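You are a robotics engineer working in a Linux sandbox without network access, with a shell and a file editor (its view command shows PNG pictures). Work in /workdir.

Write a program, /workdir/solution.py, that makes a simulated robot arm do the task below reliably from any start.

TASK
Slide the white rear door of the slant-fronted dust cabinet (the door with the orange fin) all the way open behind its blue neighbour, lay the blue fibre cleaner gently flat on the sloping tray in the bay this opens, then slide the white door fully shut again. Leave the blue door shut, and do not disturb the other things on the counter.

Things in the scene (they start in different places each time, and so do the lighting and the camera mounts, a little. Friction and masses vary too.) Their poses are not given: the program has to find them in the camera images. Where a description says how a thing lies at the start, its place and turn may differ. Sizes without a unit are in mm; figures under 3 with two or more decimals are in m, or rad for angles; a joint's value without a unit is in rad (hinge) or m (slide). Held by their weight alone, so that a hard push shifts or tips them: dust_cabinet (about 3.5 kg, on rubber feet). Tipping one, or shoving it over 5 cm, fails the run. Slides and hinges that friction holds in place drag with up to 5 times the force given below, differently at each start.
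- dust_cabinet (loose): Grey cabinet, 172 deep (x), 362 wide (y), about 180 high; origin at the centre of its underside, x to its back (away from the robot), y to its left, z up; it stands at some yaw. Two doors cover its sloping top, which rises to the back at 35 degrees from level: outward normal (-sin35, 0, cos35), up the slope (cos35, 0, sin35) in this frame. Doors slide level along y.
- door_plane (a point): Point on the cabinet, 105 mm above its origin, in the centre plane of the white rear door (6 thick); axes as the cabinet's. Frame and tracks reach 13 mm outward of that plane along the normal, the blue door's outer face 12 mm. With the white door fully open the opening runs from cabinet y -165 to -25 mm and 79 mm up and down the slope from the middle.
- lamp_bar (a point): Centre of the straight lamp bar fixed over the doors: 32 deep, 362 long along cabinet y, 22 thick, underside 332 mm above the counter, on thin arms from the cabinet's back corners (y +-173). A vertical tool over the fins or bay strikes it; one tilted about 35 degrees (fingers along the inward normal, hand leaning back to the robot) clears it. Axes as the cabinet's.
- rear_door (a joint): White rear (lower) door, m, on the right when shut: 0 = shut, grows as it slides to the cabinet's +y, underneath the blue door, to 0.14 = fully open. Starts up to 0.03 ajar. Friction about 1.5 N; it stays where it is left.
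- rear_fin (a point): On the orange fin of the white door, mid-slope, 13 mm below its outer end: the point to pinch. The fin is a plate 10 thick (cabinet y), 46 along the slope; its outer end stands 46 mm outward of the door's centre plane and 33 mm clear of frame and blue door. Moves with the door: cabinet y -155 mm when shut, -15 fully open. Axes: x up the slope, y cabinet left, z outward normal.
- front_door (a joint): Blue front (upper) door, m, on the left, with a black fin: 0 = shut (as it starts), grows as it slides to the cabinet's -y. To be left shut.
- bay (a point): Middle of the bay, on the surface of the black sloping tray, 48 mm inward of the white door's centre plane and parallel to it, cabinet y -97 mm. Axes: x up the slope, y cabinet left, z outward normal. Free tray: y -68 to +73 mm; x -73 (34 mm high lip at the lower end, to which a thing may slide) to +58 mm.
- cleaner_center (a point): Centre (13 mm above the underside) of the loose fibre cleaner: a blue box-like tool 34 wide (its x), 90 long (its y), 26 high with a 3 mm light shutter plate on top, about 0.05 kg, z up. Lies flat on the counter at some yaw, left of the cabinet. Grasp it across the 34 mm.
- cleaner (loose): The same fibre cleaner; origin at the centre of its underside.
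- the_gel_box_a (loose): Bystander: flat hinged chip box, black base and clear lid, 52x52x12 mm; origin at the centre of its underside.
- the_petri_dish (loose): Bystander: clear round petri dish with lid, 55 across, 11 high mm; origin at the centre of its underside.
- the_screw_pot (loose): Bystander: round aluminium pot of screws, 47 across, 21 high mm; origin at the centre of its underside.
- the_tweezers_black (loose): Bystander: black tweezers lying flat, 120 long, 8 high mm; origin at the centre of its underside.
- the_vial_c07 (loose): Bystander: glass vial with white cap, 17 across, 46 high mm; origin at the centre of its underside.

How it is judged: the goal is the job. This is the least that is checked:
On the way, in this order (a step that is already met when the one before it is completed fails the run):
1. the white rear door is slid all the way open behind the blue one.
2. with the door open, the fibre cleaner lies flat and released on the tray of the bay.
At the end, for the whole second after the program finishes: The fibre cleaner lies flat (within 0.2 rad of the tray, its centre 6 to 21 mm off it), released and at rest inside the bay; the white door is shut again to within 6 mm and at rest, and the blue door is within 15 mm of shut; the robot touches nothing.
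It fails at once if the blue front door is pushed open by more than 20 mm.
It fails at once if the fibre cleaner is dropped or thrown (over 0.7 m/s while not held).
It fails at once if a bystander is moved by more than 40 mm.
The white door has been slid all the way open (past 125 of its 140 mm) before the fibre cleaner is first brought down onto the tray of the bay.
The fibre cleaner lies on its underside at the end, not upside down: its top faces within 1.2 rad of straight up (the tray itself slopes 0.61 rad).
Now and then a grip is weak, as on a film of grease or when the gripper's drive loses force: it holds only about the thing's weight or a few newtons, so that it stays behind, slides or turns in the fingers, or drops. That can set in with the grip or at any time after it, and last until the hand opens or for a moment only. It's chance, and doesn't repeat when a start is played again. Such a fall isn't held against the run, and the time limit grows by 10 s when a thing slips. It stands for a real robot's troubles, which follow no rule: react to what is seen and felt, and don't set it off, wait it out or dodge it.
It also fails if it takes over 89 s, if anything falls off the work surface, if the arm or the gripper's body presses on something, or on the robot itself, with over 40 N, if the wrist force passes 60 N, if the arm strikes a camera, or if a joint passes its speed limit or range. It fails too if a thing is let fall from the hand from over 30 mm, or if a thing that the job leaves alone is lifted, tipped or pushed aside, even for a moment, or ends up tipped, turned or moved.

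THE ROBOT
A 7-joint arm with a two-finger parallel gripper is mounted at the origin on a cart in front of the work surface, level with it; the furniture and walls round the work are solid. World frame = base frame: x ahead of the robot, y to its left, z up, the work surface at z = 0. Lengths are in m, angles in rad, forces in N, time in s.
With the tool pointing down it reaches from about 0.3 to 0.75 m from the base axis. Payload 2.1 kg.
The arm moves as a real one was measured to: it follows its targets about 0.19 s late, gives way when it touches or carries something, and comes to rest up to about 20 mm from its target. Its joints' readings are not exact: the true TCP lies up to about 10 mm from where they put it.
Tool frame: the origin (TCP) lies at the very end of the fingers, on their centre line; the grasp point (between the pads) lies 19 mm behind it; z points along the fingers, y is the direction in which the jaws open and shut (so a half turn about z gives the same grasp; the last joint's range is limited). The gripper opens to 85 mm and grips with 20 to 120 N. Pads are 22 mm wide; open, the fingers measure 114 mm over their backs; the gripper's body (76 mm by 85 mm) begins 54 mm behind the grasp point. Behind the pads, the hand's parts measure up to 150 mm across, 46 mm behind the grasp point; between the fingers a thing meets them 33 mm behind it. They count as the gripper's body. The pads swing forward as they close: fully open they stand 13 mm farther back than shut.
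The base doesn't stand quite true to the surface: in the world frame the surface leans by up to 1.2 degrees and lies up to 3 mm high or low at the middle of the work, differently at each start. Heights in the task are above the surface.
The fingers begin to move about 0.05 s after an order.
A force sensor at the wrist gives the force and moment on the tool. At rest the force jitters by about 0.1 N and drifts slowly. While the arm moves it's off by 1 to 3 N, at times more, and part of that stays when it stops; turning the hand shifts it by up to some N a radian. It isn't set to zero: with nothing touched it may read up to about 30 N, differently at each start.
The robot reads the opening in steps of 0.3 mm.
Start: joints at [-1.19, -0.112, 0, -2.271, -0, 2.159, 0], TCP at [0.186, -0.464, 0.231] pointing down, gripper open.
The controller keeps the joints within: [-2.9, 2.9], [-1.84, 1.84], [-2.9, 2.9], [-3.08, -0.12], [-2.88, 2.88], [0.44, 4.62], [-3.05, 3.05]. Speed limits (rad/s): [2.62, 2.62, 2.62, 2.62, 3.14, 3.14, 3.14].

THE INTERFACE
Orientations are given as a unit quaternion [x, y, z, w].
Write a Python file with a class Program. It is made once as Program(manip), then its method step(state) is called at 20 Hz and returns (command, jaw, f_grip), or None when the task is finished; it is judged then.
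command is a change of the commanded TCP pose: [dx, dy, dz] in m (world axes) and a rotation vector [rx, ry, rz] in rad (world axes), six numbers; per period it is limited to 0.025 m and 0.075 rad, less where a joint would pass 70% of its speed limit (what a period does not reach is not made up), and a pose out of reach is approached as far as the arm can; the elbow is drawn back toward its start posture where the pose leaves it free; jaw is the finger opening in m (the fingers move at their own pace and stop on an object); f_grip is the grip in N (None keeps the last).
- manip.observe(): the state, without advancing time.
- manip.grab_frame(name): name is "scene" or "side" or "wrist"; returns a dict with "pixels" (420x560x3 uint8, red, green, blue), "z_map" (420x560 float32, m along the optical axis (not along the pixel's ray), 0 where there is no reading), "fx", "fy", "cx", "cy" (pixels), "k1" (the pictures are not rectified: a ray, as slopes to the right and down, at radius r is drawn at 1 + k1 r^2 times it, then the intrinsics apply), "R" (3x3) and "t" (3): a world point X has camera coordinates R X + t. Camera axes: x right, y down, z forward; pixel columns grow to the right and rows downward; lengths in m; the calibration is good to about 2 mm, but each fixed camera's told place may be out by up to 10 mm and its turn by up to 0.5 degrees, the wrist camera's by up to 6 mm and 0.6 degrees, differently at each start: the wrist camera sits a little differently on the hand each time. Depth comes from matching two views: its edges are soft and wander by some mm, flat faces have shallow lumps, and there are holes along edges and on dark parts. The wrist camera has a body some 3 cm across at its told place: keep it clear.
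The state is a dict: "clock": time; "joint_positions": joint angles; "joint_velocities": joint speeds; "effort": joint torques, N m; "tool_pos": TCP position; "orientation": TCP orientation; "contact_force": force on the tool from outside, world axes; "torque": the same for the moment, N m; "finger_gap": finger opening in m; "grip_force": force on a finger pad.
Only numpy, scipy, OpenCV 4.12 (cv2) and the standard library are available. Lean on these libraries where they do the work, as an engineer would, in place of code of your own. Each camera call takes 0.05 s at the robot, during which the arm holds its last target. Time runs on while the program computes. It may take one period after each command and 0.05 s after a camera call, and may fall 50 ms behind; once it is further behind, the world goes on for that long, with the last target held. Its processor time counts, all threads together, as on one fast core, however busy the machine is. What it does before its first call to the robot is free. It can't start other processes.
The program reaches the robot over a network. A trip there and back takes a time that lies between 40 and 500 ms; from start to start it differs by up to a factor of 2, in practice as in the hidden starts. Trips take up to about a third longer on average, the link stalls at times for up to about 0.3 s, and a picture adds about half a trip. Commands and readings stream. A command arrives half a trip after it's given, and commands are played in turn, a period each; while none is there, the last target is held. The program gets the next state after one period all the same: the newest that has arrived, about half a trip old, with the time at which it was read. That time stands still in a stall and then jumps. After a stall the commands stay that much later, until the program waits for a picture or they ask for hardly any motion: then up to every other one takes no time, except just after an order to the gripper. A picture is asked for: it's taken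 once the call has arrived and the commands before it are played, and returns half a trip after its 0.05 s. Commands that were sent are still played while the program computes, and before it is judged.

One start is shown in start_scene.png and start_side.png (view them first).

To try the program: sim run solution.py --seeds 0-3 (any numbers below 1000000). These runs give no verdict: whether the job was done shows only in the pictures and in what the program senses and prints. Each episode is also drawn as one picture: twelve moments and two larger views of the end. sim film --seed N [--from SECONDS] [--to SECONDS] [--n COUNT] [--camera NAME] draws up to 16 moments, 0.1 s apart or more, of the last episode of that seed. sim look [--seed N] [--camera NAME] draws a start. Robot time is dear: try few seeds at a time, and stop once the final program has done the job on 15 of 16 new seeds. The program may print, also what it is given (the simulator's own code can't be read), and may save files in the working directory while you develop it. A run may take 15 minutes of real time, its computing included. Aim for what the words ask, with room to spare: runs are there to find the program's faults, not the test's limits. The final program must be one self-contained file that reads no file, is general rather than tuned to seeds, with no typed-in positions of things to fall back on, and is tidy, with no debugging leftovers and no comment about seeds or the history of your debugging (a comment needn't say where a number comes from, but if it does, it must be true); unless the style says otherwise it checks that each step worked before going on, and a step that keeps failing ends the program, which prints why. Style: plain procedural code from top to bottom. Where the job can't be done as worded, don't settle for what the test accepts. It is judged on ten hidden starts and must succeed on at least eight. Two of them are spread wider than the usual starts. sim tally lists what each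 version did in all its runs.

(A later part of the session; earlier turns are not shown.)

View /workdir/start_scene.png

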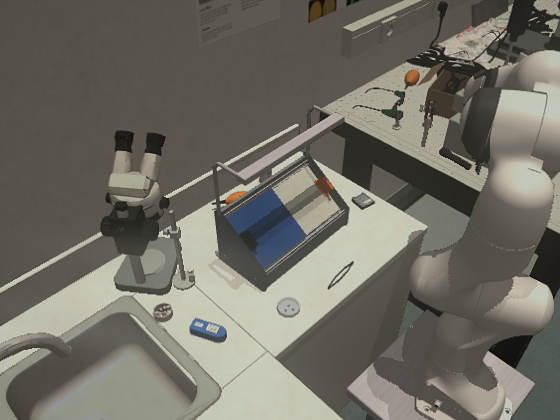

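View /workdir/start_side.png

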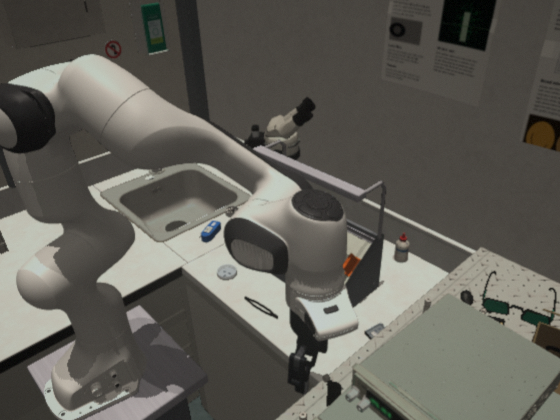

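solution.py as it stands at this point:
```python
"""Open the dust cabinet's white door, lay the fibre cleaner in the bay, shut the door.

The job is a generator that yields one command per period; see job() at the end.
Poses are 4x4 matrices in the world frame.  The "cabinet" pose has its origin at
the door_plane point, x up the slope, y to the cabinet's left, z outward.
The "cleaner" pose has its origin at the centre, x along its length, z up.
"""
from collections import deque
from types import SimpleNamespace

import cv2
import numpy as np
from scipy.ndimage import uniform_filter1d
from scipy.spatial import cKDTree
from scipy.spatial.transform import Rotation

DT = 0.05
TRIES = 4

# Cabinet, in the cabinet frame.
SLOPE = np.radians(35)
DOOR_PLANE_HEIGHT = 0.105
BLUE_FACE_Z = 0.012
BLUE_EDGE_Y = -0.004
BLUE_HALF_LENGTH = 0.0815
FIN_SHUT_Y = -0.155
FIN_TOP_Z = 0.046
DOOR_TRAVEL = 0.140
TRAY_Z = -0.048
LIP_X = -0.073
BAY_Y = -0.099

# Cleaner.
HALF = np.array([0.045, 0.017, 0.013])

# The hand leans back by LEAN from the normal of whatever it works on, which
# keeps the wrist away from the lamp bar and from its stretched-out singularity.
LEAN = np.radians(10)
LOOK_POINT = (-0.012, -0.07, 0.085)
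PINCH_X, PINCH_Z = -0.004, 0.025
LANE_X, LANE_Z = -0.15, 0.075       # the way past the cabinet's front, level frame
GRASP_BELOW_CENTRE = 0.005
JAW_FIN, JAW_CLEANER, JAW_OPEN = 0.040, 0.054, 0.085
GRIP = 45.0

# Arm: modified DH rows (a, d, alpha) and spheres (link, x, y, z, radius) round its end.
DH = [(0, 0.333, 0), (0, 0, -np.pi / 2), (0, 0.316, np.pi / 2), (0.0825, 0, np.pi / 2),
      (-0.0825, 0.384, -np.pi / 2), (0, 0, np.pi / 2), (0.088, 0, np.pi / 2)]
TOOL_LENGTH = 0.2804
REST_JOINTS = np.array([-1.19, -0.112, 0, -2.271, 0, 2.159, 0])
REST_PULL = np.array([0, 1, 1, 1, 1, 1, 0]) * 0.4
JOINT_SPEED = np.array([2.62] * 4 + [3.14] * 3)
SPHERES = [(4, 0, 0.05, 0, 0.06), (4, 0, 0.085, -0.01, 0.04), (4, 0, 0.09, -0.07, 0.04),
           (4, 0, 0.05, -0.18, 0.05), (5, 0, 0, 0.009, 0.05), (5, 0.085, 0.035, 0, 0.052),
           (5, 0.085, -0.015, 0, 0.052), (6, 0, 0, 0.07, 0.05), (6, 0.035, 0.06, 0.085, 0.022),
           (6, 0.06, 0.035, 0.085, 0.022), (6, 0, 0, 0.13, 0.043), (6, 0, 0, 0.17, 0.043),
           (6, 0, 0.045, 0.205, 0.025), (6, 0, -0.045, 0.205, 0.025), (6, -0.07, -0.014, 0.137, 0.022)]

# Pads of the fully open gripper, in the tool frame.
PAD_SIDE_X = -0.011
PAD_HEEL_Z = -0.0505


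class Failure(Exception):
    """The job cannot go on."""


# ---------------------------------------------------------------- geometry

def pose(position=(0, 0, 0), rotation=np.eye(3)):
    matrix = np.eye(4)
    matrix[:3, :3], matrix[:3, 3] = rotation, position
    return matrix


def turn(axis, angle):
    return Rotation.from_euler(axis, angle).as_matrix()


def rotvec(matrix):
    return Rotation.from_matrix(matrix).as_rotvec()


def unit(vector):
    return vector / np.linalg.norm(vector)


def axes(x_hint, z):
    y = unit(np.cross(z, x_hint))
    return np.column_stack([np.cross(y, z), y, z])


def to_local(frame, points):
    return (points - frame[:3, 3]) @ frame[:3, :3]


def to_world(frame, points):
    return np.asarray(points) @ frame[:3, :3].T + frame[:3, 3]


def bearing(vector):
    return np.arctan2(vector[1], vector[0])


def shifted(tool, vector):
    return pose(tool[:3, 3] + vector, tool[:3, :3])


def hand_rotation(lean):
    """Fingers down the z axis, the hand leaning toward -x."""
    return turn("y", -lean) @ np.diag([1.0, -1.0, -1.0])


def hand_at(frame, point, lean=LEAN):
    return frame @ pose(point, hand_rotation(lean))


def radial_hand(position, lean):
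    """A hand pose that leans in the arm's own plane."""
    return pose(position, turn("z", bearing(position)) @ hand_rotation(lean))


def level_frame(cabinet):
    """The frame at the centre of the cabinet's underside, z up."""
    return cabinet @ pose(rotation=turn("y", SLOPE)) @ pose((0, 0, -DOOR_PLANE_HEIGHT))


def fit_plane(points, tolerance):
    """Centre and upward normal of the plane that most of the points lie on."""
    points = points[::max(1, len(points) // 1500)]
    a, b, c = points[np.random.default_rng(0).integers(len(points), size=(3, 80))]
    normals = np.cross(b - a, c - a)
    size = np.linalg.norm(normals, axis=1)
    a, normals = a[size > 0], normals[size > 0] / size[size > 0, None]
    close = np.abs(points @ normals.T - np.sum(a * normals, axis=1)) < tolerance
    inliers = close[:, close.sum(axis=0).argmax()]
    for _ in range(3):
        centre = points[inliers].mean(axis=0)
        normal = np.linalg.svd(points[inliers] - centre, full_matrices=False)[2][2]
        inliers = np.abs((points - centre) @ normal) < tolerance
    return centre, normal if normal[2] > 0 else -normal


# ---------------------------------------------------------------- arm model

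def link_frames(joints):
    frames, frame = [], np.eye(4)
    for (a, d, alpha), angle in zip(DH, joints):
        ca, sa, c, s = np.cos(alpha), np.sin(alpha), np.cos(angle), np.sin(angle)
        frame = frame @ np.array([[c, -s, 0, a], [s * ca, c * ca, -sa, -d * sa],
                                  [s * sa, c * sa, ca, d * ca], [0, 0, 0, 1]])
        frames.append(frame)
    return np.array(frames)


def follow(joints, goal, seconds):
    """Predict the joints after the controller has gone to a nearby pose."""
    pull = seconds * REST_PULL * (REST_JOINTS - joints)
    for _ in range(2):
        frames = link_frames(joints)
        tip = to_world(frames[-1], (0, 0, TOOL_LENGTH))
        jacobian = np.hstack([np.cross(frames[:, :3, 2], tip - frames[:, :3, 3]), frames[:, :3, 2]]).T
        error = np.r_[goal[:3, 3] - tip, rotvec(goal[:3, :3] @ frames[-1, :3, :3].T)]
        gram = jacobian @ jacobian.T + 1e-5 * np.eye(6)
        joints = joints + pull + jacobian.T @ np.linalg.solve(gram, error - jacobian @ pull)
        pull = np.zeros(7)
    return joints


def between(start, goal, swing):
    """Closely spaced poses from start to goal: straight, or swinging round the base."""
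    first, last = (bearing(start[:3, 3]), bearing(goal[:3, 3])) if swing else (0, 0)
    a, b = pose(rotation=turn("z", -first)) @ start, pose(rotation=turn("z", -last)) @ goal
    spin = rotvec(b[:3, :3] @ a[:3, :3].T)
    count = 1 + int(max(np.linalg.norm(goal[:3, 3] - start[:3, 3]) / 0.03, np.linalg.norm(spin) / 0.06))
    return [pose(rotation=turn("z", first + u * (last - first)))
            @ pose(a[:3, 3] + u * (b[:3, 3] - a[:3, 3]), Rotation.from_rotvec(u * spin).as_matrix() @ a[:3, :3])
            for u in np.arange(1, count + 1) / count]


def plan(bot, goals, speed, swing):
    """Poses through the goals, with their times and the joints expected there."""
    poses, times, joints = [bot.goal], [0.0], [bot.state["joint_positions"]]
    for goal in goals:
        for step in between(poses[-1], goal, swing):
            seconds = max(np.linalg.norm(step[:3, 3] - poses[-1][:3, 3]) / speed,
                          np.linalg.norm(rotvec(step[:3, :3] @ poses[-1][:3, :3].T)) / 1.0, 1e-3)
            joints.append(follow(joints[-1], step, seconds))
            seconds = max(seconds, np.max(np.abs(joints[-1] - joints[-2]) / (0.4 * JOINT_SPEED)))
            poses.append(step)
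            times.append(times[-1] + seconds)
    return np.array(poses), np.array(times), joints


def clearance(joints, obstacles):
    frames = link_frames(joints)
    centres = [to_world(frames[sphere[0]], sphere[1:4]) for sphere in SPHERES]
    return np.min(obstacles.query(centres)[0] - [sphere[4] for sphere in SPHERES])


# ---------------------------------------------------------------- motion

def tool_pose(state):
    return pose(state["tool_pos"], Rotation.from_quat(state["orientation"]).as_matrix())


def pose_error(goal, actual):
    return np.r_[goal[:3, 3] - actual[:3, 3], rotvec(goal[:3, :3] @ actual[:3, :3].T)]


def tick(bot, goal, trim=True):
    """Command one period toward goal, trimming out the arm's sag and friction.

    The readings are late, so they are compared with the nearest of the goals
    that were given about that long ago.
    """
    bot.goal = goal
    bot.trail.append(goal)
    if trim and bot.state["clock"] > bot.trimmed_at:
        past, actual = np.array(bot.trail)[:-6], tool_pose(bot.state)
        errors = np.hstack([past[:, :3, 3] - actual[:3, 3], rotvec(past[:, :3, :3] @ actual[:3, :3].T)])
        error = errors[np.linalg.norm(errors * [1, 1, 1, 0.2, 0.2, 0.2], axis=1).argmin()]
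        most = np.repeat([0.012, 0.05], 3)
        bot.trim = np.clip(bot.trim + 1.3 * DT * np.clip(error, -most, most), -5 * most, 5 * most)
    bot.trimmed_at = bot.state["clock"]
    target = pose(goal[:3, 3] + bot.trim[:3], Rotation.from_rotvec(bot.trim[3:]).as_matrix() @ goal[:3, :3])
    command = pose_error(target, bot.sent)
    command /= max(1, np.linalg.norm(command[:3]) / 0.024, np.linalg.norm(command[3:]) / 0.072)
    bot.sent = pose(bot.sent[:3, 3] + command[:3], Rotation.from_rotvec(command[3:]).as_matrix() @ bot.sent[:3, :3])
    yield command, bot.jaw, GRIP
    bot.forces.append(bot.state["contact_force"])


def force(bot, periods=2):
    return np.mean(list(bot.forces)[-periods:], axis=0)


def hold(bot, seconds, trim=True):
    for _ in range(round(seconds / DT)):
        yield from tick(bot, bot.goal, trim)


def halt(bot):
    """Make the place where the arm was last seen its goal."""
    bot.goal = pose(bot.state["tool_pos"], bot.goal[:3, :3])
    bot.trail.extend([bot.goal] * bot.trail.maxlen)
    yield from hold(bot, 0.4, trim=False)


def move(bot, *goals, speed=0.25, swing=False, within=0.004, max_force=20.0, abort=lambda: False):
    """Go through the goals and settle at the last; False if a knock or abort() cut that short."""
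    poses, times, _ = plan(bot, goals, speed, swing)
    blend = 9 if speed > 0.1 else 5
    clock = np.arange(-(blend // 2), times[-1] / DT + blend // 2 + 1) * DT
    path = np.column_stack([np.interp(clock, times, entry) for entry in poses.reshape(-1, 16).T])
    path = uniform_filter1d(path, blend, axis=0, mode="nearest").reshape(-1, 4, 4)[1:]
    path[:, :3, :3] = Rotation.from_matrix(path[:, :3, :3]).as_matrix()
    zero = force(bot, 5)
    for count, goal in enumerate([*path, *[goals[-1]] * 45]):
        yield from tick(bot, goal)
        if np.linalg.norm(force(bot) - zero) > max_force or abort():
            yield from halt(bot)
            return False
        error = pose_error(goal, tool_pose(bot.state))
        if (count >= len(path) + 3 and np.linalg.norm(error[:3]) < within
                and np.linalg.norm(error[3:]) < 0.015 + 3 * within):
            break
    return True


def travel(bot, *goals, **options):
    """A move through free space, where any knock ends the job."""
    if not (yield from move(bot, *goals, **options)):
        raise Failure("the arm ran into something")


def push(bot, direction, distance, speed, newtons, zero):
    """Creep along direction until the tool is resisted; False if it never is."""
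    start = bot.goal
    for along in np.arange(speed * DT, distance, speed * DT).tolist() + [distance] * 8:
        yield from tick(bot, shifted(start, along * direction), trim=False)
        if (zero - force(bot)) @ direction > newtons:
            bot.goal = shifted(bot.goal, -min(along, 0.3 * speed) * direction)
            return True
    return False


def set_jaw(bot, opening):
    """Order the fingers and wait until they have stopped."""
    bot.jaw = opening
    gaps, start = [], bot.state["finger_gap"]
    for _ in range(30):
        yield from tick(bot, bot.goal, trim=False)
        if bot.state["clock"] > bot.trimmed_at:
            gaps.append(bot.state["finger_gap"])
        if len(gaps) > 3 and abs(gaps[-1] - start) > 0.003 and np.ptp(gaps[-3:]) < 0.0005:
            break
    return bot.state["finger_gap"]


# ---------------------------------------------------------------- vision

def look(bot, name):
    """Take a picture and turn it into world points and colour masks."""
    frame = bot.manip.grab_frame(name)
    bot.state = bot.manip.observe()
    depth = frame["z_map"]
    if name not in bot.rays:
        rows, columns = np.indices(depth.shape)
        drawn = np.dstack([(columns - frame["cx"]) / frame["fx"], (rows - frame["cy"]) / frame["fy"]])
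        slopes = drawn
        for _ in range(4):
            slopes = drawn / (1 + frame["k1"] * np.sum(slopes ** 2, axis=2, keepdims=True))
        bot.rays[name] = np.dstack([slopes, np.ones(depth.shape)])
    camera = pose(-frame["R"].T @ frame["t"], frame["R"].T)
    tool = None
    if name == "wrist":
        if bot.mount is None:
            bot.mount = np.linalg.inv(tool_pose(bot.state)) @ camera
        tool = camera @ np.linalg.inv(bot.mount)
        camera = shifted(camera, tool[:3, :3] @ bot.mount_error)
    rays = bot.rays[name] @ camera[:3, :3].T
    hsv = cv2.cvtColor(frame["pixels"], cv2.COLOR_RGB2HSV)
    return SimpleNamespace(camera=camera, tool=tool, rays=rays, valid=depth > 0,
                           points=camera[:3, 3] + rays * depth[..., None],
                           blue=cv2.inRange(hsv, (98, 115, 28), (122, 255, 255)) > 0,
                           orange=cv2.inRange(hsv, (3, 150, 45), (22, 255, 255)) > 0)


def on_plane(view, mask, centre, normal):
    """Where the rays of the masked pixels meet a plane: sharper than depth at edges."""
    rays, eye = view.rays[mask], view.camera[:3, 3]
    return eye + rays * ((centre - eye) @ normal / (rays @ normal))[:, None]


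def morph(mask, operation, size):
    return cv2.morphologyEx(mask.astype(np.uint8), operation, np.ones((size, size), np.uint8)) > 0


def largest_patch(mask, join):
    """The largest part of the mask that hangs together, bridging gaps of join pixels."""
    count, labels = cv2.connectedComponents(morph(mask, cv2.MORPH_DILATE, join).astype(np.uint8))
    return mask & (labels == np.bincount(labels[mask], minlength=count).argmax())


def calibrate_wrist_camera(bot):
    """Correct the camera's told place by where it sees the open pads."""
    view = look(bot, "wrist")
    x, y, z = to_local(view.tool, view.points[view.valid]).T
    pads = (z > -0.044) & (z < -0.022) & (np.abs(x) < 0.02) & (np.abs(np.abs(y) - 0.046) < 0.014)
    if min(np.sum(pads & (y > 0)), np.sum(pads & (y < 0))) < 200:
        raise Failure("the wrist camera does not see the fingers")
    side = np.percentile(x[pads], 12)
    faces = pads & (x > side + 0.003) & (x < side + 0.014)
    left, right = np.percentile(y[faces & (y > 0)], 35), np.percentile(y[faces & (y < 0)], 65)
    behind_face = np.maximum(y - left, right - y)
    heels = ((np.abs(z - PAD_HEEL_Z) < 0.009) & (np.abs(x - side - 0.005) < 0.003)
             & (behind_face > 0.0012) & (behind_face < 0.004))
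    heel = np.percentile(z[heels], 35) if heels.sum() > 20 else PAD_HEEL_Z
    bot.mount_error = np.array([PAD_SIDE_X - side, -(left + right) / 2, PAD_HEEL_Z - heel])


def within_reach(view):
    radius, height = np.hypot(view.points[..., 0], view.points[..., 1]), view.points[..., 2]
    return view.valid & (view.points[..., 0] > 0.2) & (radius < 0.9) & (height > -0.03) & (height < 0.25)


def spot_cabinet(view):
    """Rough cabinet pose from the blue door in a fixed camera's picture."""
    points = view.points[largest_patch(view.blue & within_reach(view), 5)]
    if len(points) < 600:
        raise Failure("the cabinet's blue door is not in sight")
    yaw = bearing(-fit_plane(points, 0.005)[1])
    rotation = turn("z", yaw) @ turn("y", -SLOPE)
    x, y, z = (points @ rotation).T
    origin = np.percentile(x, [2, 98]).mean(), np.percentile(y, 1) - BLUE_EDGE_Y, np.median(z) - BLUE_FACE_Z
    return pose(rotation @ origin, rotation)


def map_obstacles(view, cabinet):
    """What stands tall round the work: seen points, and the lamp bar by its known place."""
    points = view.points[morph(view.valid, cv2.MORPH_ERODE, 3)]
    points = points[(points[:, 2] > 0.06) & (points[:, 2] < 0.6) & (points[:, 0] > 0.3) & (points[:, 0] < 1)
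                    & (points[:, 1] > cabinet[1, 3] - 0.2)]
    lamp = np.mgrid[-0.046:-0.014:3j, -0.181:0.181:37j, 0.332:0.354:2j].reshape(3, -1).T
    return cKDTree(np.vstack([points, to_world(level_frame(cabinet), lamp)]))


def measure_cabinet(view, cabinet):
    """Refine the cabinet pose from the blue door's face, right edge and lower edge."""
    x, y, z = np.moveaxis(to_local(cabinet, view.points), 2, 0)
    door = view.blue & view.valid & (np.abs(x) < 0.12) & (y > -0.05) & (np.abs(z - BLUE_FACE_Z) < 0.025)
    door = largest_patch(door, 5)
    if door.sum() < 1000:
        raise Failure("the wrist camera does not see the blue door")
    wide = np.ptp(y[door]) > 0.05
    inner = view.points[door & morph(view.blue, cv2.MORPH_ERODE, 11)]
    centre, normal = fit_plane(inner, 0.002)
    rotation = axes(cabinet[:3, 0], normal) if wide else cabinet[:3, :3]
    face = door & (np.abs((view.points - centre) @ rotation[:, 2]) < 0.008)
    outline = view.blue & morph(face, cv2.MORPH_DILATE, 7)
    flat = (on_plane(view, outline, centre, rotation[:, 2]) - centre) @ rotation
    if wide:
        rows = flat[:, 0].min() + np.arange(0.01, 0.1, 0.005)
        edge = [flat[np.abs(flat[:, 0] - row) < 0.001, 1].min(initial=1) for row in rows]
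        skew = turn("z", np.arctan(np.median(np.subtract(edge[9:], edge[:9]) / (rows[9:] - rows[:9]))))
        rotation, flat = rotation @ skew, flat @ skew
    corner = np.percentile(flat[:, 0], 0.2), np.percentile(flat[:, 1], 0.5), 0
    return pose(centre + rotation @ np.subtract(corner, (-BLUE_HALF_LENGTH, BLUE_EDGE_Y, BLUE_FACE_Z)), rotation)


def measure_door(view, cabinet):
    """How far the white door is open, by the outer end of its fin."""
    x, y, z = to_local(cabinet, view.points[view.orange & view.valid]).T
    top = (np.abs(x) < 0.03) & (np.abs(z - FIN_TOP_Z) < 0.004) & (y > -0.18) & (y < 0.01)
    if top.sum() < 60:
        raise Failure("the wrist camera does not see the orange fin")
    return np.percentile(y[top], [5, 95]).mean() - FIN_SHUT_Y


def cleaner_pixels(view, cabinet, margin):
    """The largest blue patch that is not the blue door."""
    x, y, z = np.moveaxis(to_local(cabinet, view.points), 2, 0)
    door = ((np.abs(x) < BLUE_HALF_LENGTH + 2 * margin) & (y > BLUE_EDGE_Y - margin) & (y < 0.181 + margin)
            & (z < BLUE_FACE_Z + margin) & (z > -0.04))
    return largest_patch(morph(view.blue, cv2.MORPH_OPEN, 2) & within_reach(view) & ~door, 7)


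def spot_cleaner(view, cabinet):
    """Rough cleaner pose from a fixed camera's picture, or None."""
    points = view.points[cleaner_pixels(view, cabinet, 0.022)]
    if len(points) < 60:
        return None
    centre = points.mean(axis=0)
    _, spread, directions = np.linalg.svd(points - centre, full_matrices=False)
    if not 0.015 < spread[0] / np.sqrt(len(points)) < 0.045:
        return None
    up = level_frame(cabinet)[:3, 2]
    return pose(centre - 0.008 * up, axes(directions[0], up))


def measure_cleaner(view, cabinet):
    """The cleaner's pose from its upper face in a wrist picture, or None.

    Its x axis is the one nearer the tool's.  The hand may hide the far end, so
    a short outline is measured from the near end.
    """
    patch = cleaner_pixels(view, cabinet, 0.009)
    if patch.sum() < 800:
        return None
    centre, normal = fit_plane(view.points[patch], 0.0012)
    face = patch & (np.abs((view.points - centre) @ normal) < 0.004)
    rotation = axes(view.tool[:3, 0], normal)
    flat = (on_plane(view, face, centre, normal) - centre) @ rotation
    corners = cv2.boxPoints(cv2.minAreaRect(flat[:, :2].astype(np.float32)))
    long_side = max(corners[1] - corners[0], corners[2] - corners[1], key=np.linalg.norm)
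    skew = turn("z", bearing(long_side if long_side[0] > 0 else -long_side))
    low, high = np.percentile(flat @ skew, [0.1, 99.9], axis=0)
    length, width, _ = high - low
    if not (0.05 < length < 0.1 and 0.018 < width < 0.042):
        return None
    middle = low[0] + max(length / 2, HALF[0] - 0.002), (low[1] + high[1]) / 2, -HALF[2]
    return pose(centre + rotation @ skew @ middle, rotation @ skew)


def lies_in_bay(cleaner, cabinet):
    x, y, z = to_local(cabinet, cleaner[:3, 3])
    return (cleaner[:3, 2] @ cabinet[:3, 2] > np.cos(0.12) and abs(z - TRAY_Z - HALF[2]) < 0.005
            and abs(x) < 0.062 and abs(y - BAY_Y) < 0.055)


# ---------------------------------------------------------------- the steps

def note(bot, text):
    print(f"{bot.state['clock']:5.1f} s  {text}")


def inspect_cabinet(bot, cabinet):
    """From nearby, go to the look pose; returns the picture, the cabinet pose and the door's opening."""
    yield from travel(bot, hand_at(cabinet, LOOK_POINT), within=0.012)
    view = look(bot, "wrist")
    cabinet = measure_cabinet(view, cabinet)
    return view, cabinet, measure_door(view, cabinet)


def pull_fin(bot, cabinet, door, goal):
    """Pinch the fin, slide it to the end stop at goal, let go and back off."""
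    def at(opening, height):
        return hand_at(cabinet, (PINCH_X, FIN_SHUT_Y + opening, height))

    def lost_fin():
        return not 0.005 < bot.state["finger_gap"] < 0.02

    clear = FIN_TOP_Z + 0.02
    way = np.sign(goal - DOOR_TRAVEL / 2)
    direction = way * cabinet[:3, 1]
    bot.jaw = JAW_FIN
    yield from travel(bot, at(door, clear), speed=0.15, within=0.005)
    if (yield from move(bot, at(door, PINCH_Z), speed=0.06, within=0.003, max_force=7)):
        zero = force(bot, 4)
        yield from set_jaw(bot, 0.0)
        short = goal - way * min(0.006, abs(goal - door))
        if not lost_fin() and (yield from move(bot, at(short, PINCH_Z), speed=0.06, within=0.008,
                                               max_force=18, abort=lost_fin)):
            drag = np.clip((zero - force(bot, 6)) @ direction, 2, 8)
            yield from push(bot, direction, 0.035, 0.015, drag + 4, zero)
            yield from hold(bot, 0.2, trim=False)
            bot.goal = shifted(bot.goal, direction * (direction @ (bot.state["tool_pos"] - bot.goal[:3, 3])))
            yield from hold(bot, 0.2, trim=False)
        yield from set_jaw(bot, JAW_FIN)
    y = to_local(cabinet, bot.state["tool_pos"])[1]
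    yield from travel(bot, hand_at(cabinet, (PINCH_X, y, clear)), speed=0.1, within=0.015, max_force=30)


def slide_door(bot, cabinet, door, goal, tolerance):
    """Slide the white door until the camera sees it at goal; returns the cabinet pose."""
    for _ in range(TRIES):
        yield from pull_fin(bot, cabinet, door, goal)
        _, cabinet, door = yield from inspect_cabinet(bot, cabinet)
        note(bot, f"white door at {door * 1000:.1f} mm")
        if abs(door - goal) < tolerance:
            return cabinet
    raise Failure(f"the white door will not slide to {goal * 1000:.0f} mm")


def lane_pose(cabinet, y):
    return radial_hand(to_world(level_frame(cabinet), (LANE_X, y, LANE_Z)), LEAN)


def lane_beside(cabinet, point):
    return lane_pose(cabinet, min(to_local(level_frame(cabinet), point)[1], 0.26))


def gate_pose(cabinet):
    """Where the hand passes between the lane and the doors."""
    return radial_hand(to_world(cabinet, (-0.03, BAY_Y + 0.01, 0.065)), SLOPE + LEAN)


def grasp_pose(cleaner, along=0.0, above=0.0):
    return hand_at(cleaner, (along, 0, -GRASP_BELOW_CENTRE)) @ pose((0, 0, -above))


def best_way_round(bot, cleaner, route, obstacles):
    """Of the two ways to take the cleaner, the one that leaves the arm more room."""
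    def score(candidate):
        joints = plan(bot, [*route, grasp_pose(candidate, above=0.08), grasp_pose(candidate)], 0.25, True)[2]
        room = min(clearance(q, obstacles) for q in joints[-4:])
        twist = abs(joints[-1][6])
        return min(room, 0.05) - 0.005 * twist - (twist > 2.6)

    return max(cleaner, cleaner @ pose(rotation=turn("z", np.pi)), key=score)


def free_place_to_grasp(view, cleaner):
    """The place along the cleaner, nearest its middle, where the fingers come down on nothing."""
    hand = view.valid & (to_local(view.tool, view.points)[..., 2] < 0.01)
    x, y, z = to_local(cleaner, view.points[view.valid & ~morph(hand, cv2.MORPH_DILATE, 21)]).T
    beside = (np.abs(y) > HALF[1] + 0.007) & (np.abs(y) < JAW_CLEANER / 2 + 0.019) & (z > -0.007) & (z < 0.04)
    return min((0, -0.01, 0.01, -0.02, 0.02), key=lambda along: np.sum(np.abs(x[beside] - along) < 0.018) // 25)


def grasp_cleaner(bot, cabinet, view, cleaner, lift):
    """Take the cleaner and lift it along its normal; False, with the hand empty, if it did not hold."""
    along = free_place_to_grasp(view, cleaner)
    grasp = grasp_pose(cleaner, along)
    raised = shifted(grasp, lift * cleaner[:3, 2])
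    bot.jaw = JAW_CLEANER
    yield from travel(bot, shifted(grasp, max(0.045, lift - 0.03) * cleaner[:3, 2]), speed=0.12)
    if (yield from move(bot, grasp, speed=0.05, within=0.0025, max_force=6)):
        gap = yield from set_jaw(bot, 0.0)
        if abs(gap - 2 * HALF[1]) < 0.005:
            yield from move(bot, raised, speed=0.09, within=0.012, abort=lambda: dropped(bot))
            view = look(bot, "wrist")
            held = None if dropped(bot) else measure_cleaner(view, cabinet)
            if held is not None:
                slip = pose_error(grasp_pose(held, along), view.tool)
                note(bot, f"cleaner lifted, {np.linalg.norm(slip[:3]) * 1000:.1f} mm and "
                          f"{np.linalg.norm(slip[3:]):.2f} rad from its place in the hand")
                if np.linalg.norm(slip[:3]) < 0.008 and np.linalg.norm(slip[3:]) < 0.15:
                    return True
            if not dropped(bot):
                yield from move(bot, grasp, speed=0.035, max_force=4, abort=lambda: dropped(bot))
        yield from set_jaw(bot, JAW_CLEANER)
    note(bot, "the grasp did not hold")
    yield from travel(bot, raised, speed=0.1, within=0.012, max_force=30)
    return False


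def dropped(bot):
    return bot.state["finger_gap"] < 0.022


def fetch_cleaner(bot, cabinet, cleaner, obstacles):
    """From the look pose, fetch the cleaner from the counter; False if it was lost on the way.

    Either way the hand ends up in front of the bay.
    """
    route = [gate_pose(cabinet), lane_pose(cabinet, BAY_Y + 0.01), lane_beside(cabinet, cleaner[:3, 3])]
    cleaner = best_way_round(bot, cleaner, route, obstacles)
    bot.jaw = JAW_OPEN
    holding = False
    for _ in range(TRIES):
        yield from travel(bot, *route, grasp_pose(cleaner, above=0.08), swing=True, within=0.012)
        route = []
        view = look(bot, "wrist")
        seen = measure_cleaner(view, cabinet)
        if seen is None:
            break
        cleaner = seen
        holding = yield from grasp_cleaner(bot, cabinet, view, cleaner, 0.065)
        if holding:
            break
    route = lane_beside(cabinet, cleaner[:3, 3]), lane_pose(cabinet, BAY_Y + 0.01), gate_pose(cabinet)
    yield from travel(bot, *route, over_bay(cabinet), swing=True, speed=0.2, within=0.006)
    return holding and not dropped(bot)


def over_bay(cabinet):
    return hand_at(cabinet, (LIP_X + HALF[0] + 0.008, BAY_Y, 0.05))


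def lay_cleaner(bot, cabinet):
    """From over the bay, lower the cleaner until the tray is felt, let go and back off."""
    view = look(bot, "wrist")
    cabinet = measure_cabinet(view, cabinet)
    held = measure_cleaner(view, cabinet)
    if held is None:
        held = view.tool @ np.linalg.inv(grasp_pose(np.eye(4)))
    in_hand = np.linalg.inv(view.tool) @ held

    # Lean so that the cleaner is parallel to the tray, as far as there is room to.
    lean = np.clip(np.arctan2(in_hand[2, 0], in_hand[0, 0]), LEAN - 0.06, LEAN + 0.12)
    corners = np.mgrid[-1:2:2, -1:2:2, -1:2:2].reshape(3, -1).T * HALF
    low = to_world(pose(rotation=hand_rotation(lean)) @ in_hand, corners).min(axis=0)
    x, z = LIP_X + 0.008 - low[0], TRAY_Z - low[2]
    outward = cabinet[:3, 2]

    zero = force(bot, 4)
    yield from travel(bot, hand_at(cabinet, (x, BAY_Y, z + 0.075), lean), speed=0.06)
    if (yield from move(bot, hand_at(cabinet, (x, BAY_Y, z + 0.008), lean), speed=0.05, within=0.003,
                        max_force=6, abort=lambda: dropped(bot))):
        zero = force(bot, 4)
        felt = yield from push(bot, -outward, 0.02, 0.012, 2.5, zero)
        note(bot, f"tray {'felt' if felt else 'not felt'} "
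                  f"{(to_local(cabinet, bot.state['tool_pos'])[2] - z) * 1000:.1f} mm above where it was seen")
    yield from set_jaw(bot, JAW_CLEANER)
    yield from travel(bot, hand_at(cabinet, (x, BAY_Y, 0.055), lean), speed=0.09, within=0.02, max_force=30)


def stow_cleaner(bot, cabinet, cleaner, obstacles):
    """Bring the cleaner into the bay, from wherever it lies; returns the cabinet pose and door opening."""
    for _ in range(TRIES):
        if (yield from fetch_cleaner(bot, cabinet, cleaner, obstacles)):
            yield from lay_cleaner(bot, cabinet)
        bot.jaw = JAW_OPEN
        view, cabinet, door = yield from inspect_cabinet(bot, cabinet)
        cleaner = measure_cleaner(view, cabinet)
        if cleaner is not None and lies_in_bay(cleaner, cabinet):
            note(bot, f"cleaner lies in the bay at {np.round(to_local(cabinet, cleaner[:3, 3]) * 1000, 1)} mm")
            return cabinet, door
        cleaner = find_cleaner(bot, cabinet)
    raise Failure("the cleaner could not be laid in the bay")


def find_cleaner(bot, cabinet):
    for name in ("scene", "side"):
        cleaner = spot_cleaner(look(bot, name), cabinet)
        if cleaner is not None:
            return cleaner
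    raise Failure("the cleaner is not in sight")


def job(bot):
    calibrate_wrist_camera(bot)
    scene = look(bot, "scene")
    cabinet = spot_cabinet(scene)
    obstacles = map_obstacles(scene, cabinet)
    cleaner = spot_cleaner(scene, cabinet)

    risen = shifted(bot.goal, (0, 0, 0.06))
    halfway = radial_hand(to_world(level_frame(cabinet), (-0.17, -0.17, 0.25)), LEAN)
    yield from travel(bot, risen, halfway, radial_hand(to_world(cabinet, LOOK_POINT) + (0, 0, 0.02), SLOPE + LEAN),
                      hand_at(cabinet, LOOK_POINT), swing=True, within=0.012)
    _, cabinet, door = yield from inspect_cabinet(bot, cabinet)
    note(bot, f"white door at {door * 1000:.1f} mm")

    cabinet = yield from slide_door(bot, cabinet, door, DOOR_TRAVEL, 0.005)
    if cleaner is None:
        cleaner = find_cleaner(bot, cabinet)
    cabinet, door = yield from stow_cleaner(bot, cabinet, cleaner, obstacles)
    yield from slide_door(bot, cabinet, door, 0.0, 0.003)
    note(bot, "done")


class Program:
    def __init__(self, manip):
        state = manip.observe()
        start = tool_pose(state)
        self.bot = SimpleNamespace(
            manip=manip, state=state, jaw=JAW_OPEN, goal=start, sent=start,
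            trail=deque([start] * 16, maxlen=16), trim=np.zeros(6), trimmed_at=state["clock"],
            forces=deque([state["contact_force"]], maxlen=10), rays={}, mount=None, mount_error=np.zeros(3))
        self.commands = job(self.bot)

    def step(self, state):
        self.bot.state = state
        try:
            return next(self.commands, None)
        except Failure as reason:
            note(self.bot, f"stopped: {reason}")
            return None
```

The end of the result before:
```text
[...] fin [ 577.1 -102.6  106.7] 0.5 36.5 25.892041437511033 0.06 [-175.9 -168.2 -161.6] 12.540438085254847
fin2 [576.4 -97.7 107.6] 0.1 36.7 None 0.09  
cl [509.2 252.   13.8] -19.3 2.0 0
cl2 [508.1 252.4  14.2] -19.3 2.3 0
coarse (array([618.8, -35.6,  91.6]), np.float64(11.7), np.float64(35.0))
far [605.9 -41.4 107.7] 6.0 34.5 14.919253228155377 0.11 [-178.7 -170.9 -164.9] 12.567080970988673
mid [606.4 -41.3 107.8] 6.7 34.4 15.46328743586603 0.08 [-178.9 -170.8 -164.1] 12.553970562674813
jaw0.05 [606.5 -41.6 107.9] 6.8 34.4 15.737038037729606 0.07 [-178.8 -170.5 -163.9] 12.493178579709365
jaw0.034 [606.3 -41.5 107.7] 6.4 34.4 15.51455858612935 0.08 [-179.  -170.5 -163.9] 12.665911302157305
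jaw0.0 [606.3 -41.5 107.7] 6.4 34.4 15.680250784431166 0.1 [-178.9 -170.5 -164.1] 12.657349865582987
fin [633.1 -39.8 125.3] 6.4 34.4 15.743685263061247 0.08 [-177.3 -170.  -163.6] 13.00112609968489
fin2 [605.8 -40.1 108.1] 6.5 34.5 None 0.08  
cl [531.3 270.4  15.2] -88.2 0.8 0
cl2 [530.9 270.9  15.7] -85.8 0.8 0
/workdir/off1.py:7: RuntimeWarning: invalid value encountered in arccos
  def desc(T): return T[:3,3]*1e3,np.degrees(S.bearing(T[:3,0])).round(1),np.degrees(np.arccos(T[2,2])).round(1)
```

```bash
cd /workdir; python3 - <<'E'
s=open('solution.py').read()
s=s.replace('BLUE_EDGE_Y = -0.004','BLUE_EDGE_Y = -0.006')
s=s.replace('''    yield from travel(bot, hand_at(cabinet, LOOK_POINT), within=0.012)
    view = look(bot, "wrist")
    cabinet = measure_cabinet(view, cabinet)
    return view, cabinet, measure_door(view, cabinet)
''','''    for _ in range(TRIES):
        yield from travel(bot, hand_at(cabinet, LOOK_POINT), within=0.012)
        view = look(bot, "wrist")
        expected, cabinet = cabinet, measure_cabinet(view, cabinet)
        if np.linalg.norm(cabinet[:3, 3] - expected[:3, 3]) < 0.012:
            return view, cabinet, measure_door(view, cabinet)
    raise Failure("the pictures of the cabinet do not agree")
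''')
a=s.index('def job(bot)');b=s.index('class Program')
s=s[:a]+'''def job(bot):
    calibrate_wrist_camera(bot)
    scene = look(bot, "scene")
    rough = spot_cabinet(scene)

    risen = shifted(bot.goal, (0, 0, 0.06))
    halfway = radial_hand(to_world(level_frame(rough), (-0.17, -0.17, 0.25)), LEAN)
    leaning = radial_hand(to_world(rough, LOOK_POINT) + (0, 0, 0.02), SLOPE + LEAN)
    yield from travel(bot, risen, halfway, leaning, hand_at(rough, LOOK_POINT), swing=True, within=0.012)
    _, cabinet, door = yield from inspect_cabinet(bot, rough)
    note(bot, f"white door at {door * 1000:.1f} mm")

    scene.points += cabinet[:3, 3] - rough[:3, 3]
    obstacles = map_obstacles(scene, cabinet)
    cleaner = spot_cleaner(scene, cabinet)

    cabinet = yield from slide_door(bot, cabinet, door, DOOR_TRAVEL, 0.005)
    if cleaner is None:
        cleaner = find_cleaner(bot, cabinet)
    cabinet, door = yield from stow_cleaner(bot, cabinet, cleaner, obstacles)
    yield from slide_door(bot, cabinet, door, 0.0, 0.003)
    note(bot, "done")


'''+s[b:]
open('solution.py','w').write(s)
E
cat > tail.py <<'E'

import pickle as _pk, hashlib as _h, sys as _sys
_P=Program
class _Rec:
    def __init__(s,m): s.m=m;s.fr=[]
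    def observe(s): return s.m.observe()
    def grab_frame(s,n):
        f=s.m.grab_frame(n);s.fr.append((n,f,s.m.observe()));return f
class Program(_P):
    def __init__(s,m):
        s.rec=_Rec(m);s.log=[];_P.__init__(s,s.rec);s.tag='%04d'%(abs(s.bot.state['contact_force'][0])*1000%10000)
    def step(s,st):
        try: c=_P.step(s,st)
        except Exception:
            import traceback;traceback.print_exc(file=_sys.stdout);c=None
        g=s.commands;names=[]
        while g is not None and g.gi_frame is not None: names.append(g.gi_code.co_name+':%d'%g.gi_frame.f_lineno);g=g.gi_yieldfrom
        s.log.append((st,s.bot.goal.copy(),s.bot.trim.copy(),s.bot.jaw,names))
        if c is None or st['clock']>87 and len(s.log)%20==0:
            _pk.dump((s.log,s.rec.fr),open(f'/workdir/data/r_{s.tag}.pkl','wb'));print('log',s.tag)
        return c
E
cat > dev.sh <<'E'
cat solution.py tail.py > dev.py; sim run dev.py --seeds $1
E
cat > show.py <<'E'
import sys,pickle,numpy as np,cv2,solution as S
np.set_printoptions(precision=1,suppress=True,linewidth=220)
log,fr=pickle.load(open(f'data/r_{sys.argv[1]}.pkl','rb'))
if len(sys.argv)>2:
    a,b,k=float(sys.argv[2]),float(sys.argv[3]),int(sys.argv[4]);f0=log[0][0]['contact_force']
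    for st,g,tr,j,n in [l for l in log if a<=l[0]['clock']<=b][::k]:
        e=S.pose_error(g,S.tool_pose(st));print('%.2f'%st['clock'],g[:3,3]*1e3,'e',e[:3]*1e3,np.degrees(np.linalg.norm(e[3:])).round(1),'tr',tr[:3]*1e3,'F',st['contact_force']-f0,'%.1f %.0f'%(st['finger_gap']*1e3,st['grip_force']),st['joint_positions'],n[-3:-1])
else:
    last=None;f0=log[0][0]['contact_force'];seg=[]
    for l in log:
        key=[x for x in l[4] if x.split(':')[0] not in('tick','move','travel','hold','halt','push','set_jaw')]
        if key!=last: seg.append([key,[]]);last=key
        seg[-1][1].append(l)
    for key,L in seg:
        st,g,tr,j,n=L[-1];e=S.pose_error(g,S.tool_pose(st))
        print('%5.1f-%5.1f'%(L[0][0]['clock'],st['clock']),(key or [''])[-1].ljust(20),'e',e[:3]*1e3,np.degrees(np.linalg.norm(e[3:])).round(1),'tr',tr[:3]*1e3,'Fmax %.1f'%max(np.linalg.norm(l[0]['contact_force']-f0) for l in L),'v %.2f'%max(np.abs(l[0]['joint_velocities']/S.JOINT_SPEED).max() for l in L),'gap %.1f %.0f'%(st['finger_gap']*1e3,st['grip_force']),st['joint_positions'])
    ims=[]
    for n,f,st in fr[2:]:
        im=np.ascontiguousarray(f['pixels'][...,::-1]);cv2.putText(im,'%.1f'%st['clock'],(5,25),0,.8,(0,255,0),2);ims.append(im)
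    while len(ims)%4:ims.append(ims[0]*0)
    cv2.imwrite('a.png',cv2.resize(np.vstack([np.hstack(ims[i:i+4]) for i in range(0,len(ims),4)]),None,fx=.7,fy=.7,interpolation=cv2.INTER_AREA))
E
sh dev.sh 1
```

```text
seed 1: ran (66.62 s, 0.44 s of it while the program computed)
  peaks (forces smoothed over 0.04 s; joint_speed as a share of its limit): {'wrist_N': 12.29, 'joint_speed': 0.7}
  printed:
      8.6 s  white door at 13.2 mm
     20.8 s  white door at 137.0 mm
     34.7 s  cleaner lifted, 1.7 mm and 0.01 rad from its place in the hand
     47.3 s  tray felt -0.7 mm above where it was seen
     50.8 s  cleaner lies in the bay at [ -33.5 -107.1  -35.1] mm
     65.1 s  white door at 0.1 mm
     65.1 s  done
    log 0627
seed 1 drawn, picture: /workdir/pics/film_11_1.png
1 run
```

```bash
cd /workdir; python3 show.py 0627
```

View /workdir/pics/film_11_1.png

View /workdir/a.png

```text
  0.0-  6.3 job:684              e [-2.7 11.7 -0.8] 3.0 tr [ 19.8  32.8 -17.1] Fmax 3.5 v 0.69 gap 84.9 0 [-0.2  0.1  0.1 -2.4  1.8  2.9 -2.1]
  6.4-  8.2 inspect_cabinet:481  e [-11.    1.3   9.2] 2.4 tr [ 12.7  39.4 -15.9] Fmax 2.1 v 0.08 gap 84.9 0 [-0.2  0.   0.  -2.4  1.9  2.9 -2.2]
  8.3- 10.4 pull_fin:501         e [ 3.1 -3.9 -0.5] 0.4 tr [ 17.5  39.2 -17.4] Fmax 2.0 v 0.10 gap 39.9 0 [-0.2  0.1 -0.  -2.4  1.8  2.9 -2.1]
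 10.5- 11.7 pull_fin:502         e [ 3.2  0.5 -0.7] 1.1 tr [ 19.5  34.1 -17.1] Fmax 1.5 v 0.08 gap 39.9 0 [-0.2  0.2 -0.  -2.3  1.8  2.8 -2.1]
 11.8- 12.4 pull_fin:504         e [-1.   1.3  0.1] 0.3 tr [ 19.5  34.1 -17.1] Fmax 9.2 v 0.02 gap 9.1 49 [-0.2  0.3 -0.  -2.2  1.8  2.8 -2.2]
 12.4- 16.1 pull_fin:506         e [-1.1  8.4  0.2] 0.2 tr [ 14.4  54.7 -16.6] Fmax 11.0 v 0.07 gap 9.1 49 [ 0.1  0.2 -0.2 -2.3  2.3  2.9 -2.4]
 16.1- 17.4 pull_fin:509         e [-1.3 13.   0.1] 0.3 tr [ 14.4  54.7 -16.6] Fmax 9.9 v 0.04 gap 9.1 47 [ 0.2  0.2 -0.3 -2.3  2.3  2.9 -2.4]
 17.4- 17.5 pull_fin:510         e [-0.8  8.5  0.1] 0.4 tr [ 14.4  54.7 -16.6] Fmax 10.8 v 0.03 gap 9.1 47 [ 0.2  0.2 -0.3 -2.3  2.3  2.9 -2.4]
 17.6- 17.8 pull_fin:512         e [0.2 0.1 0.1] 0.6 tr [ 14.4  54.7 -16.6] Fmax 11.6 v 0.03 gap 9.1 47 [ 0.3  0.2 -0.3 -2.3  2.3  2.9 -2.4]
 17.8- 18.4 pull_fin:513         e [ -1.8 -14.4  -0.1] 1.0 tr [ 14.4  54.7 -16.6] Fmax 9.9 v 0.04 gap 39.9 0 [ 0.3  0.2 -0.3 -2.3  2.3  2.9 -2.4]
 18.4- 19.4 pull_fin:515         e [-12.8  -1.9  10.4] 0.5 tr [ 10.4  40.2 -15.9] Fmax 1.9 v 0.11 gap 39.9 0 [ 0.3  0.1 -0.3 -2.4  2.3  3.  -2.4]
 19.4- 20.3 inspect_cabinet:481  e [ -4.  -16.6   8.1] 1.4 tr [  6.5  38.2 -12.8] Fmax 2.5 v 0.24 gap 39.9 0 [ 0.2  0.  -0.3 -2.4  2.   3.  -2.2]
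 20.4- 28.0 fetch_cleaner:606    e [-5.8 -4.5  7.6] 3.0 tr [-23.3  53.1 -40.8] Fmax 3.9 v 0.70 gap 84.9 0 [ 0.8  0.5 -0.2 -1.9 -0.   2.2  2.1]
 28.1- 31.0 grasp_cleaner:571    e [ 4.1  1.  -0.7] 0.2 tr [-15.1  52.3 -44.7] Fmax 1.4 v 0.05 gap 54.1 0 [ 0.7  0.5 -0.2 -2.  -0.1  2.3  2.2]
 31.0- 32.4 grasp_cleaner:572    e [-0.2  0.7 -3. ] 0.6 tr [-13.8  53.4 -45.1] Fmax 1.1 v 0.04 gap 54.1 0 [ 0.7  0.6 -0.1 -1.9 -0.1  2.4  2.2]
 32.4- 32.9 grasp_cleaner:573    e [-2.6 -1.3 -0.2] 0.6 tr [-13.8  53.4 -45.1] Fmax 1.5 v 0.03 gap 33.1 45 [ 0.6  0.6 -0.1 -1.9 -0.1  2.4  2.2]
 33.0- 34.3 grasp_cleaner:575    e [-7.6 -4.7  8.7] 0.9 tr [-23.4  48.2 -44.7] Fmax 1.7 v 0.07 gap 33.1 45 [ 0.6  0.5 -0.1 -1.9 -0.1  2.3  2.2]
 34.3- 42.5 fetch_cleaner:617    e [-5.2 -1.4 -3.1] 1.3 tr [-19.4  45.3 -40.5] Fmax 3.6 v 0.57 gap 33.1 45 [-0.8  0.3  0.2 -2.4 -1.1  3.6  0.4]
 42.5- 44.1 lay_cleaner:642      e [3.8 0.3 1.4] 0.6 tr [-18.6  45.5 -41.2] Fmax 2.2 v 0.14 gap 33.1 45 [-0.9  0.4  0.4 -2.3 -1.2  3.6  0.4]
 44.2- 46.1 lay_cleaner:643      e [ 3.1 -0.6 -1.1] 0.4 tr [-15.1  46.  -40.1] Fmax 1.8 v 0.12 gap 33.1 45 [-0.9  0.6  0.4 -2.3 -0.8  3.5 -0.1]
 46.1- 47.3 lay_cleaner:646      e [ 2.5 -0.6 -5.4] 0.4 tr [-15.1  46.  -40.1] Fmax 1.8 v 0.05 gap 33.1 46 [-0.9  0.6  0.5 -2.3 -0.7  3.5 -0.2]
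 47.3- 47.9 lay_cleaner:649      e [-2.1 -4.1 -1.7] 0.6 tr [-15.1  46.  -40.1] Fmax 9.9 v 0.04 gap 54.1 0 [-0.9  0.6  0.5 -2.3 -0.6  3.5 -0.3]
 47.9- 49.4 lay_cleaner:650      e [-15.6   3.3  12.8] 1.0 tr [-26.5  48.1 -47.1] Fmax 2.8 v 0.23 gap 54.1 0 [-1.4  0.5  0.9 -2.5 -0.7  3.4 -0.3]
 49.4- 50.3 inspect_cabinet:481  e [-11.2   1.1   9.6] 3.0 tr [-26.6  45.5 -42.7] Fmax 1.6 v 0.20 gap 84.9 0 [-1.6  0.4  1.1 -2.6 -0.6  3.4 -0.1]
 50.4- 51.7 pull_fin:501         e [ 3.2  9.3 -0.7] 1.5 tr [-22.2  46.1 -37.9] Fmax 2.3 v 0.31 gap 39.9 0 [-1.4  0.2  1.  -2.7 -0.5  3.5 -0.1]
 51.8- 54.0 pull_fin:502         e [ 1.1  2.1 -2.1] 0.7 tr [-14.7  49.6 -38.4] Fmax 2.7 v 0.22 gap 39.9 0 [-0.8  0.3  0.6 -2.6 -0.3  3.6 -0.2]
 54.1- 54.6 pull_fin:504         e [-0.1 -0.7 -0.2] 0.3 tr [-14.7  49.6 -38.4] Fmax 9.1 v 0.07 gap 9.3 43 [-0.8  0.3  0.5 -2.6 -0.3  3.6 -0.1]
 54.7- 58.6 pull_fin:506         e [ 3.  -5.9  4.7] 0.7 tr [  0.7  34.8 -26.4] Fmax 12.3 v 0.12 gap 9.3 48 [-1.3  0.5  0.8 -2.4 -0.7  3.4 -0.1]
 58.6- 61.1 pull_fin:509         e [ -2.2 -18.8   6.1] 1.5 tr [  0.7  34.8 -26.4] Fmax 12.1 v 0.04 gap 9.3 44 [-1.4  0.6  0.9 -2.4 -0.5  3.3 -0.4]
 61.1- 61.3 pull_fin:510         e [ -4.  -13.6   6. ] 1.7 tr [  0.7  34.8 -26.4] Fmax 12.7 v 0.03 gap 9.3 43 [-1.4  0.6  0.9 -2.4 -0.5  3.3 -0.4]
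 61.4- 61.5 pull_fin:512         e [-7.1 -0.5  5.7] 1.8 tr [  0.7  34.8 -26.4] Fmax 12.5 v 0.03 gap 9.3 43 [-1.4  0.6  0.9 -2.4 -0.5  3.3 -0.5]
 61.5- 62.2 pull_fin:513         e [-18.2  10.7  -8.2] 2.0 tr [  0.7  34.8 -26.4] Fmax 12.3 v 0.06 gap 39.9 0 [-1.4  0.6  0.9 -2.3 -0.4  3.3 -0.5]
 62.2- 63.5 pull_fin:515         e [-14.4   2.7  -5.2] 1.5 tr [-20.4  49.2 -42. ] Fmax 2.3 v 0.19 gap 39.9 0 [-1.6  0.6  1.1 -2.4 -0.4  3.3 -0.5]
 63.6- 64.7 inspect_cabinet:481  e [-9.1  8.1 -1.1] 2.2 tr [-32.5  47.5 -42.4] Fmax 2.6 v 0.19 gap 39.9 0 [-1.7  0.4  1.3 -2.6 -0.3  3.4 -0.4]
 64.8- 64.8                      e [-4.4  0.6 -1. ] 2.1 tr [-32.5  47.5 -42.4] Fmax 1.4 v 0.13 gap 39.9 0 [-1.7  0.4  1.4 -2.7 -0.3  3.4 -0.4]
```

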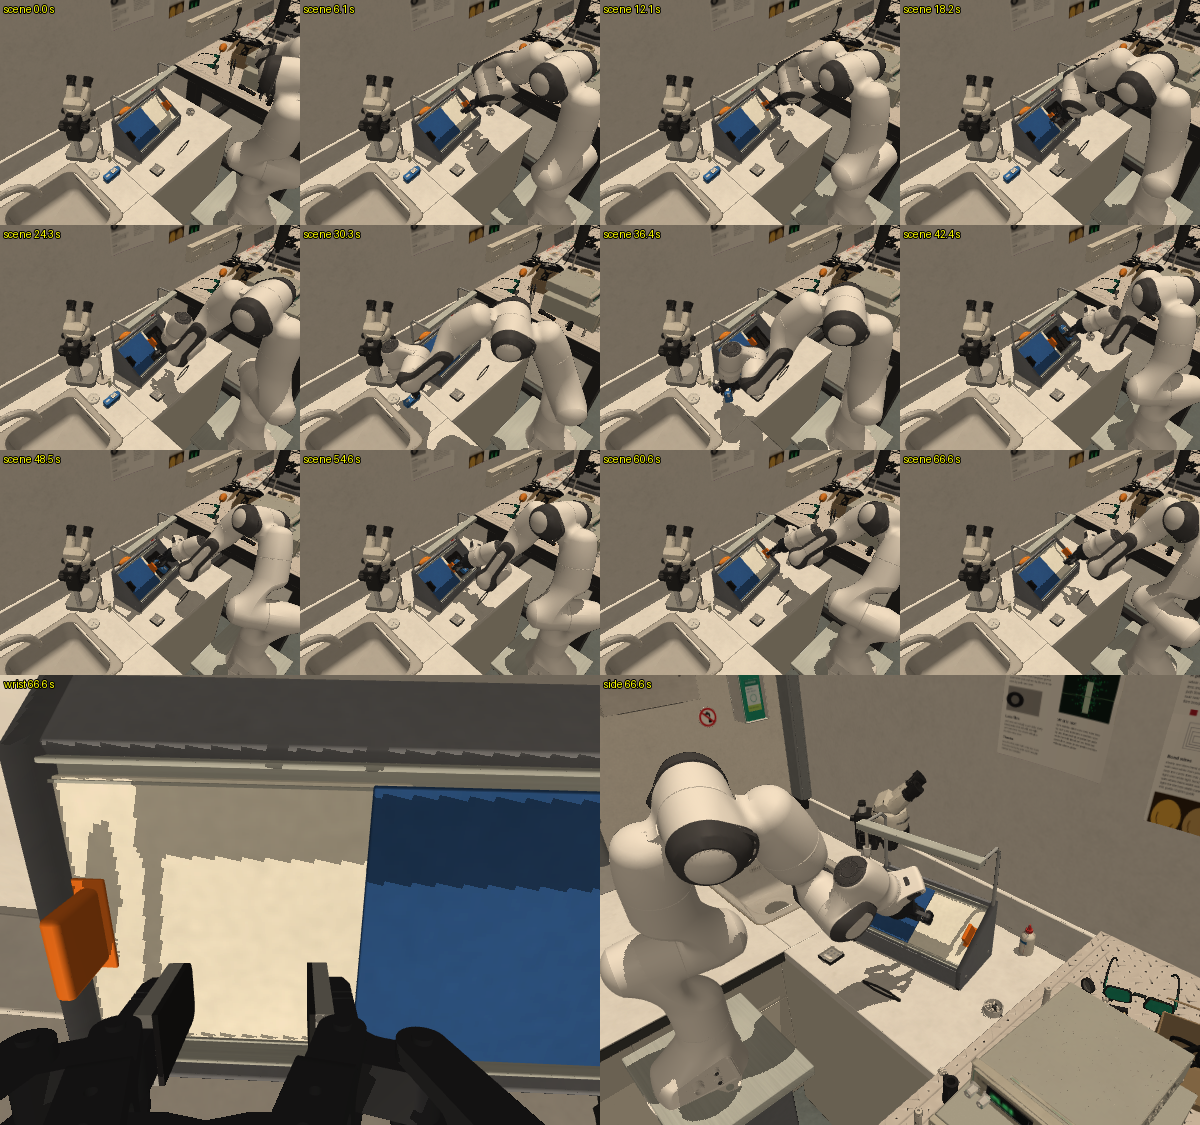

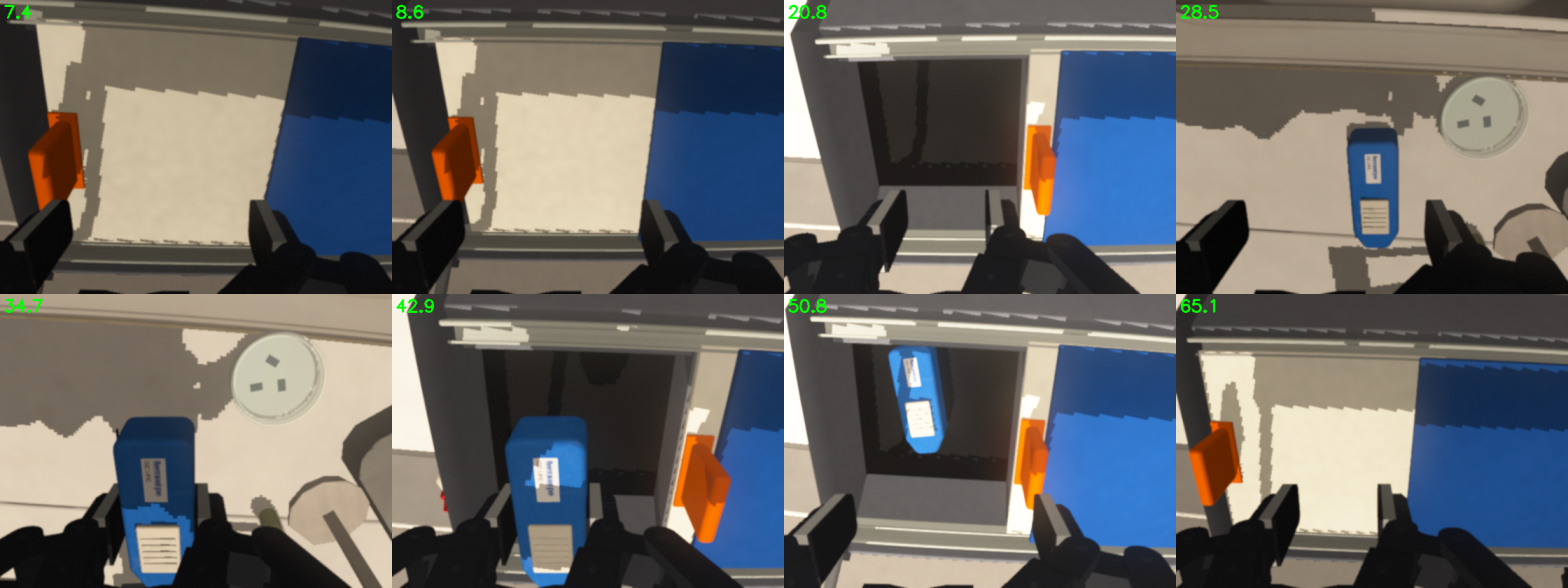

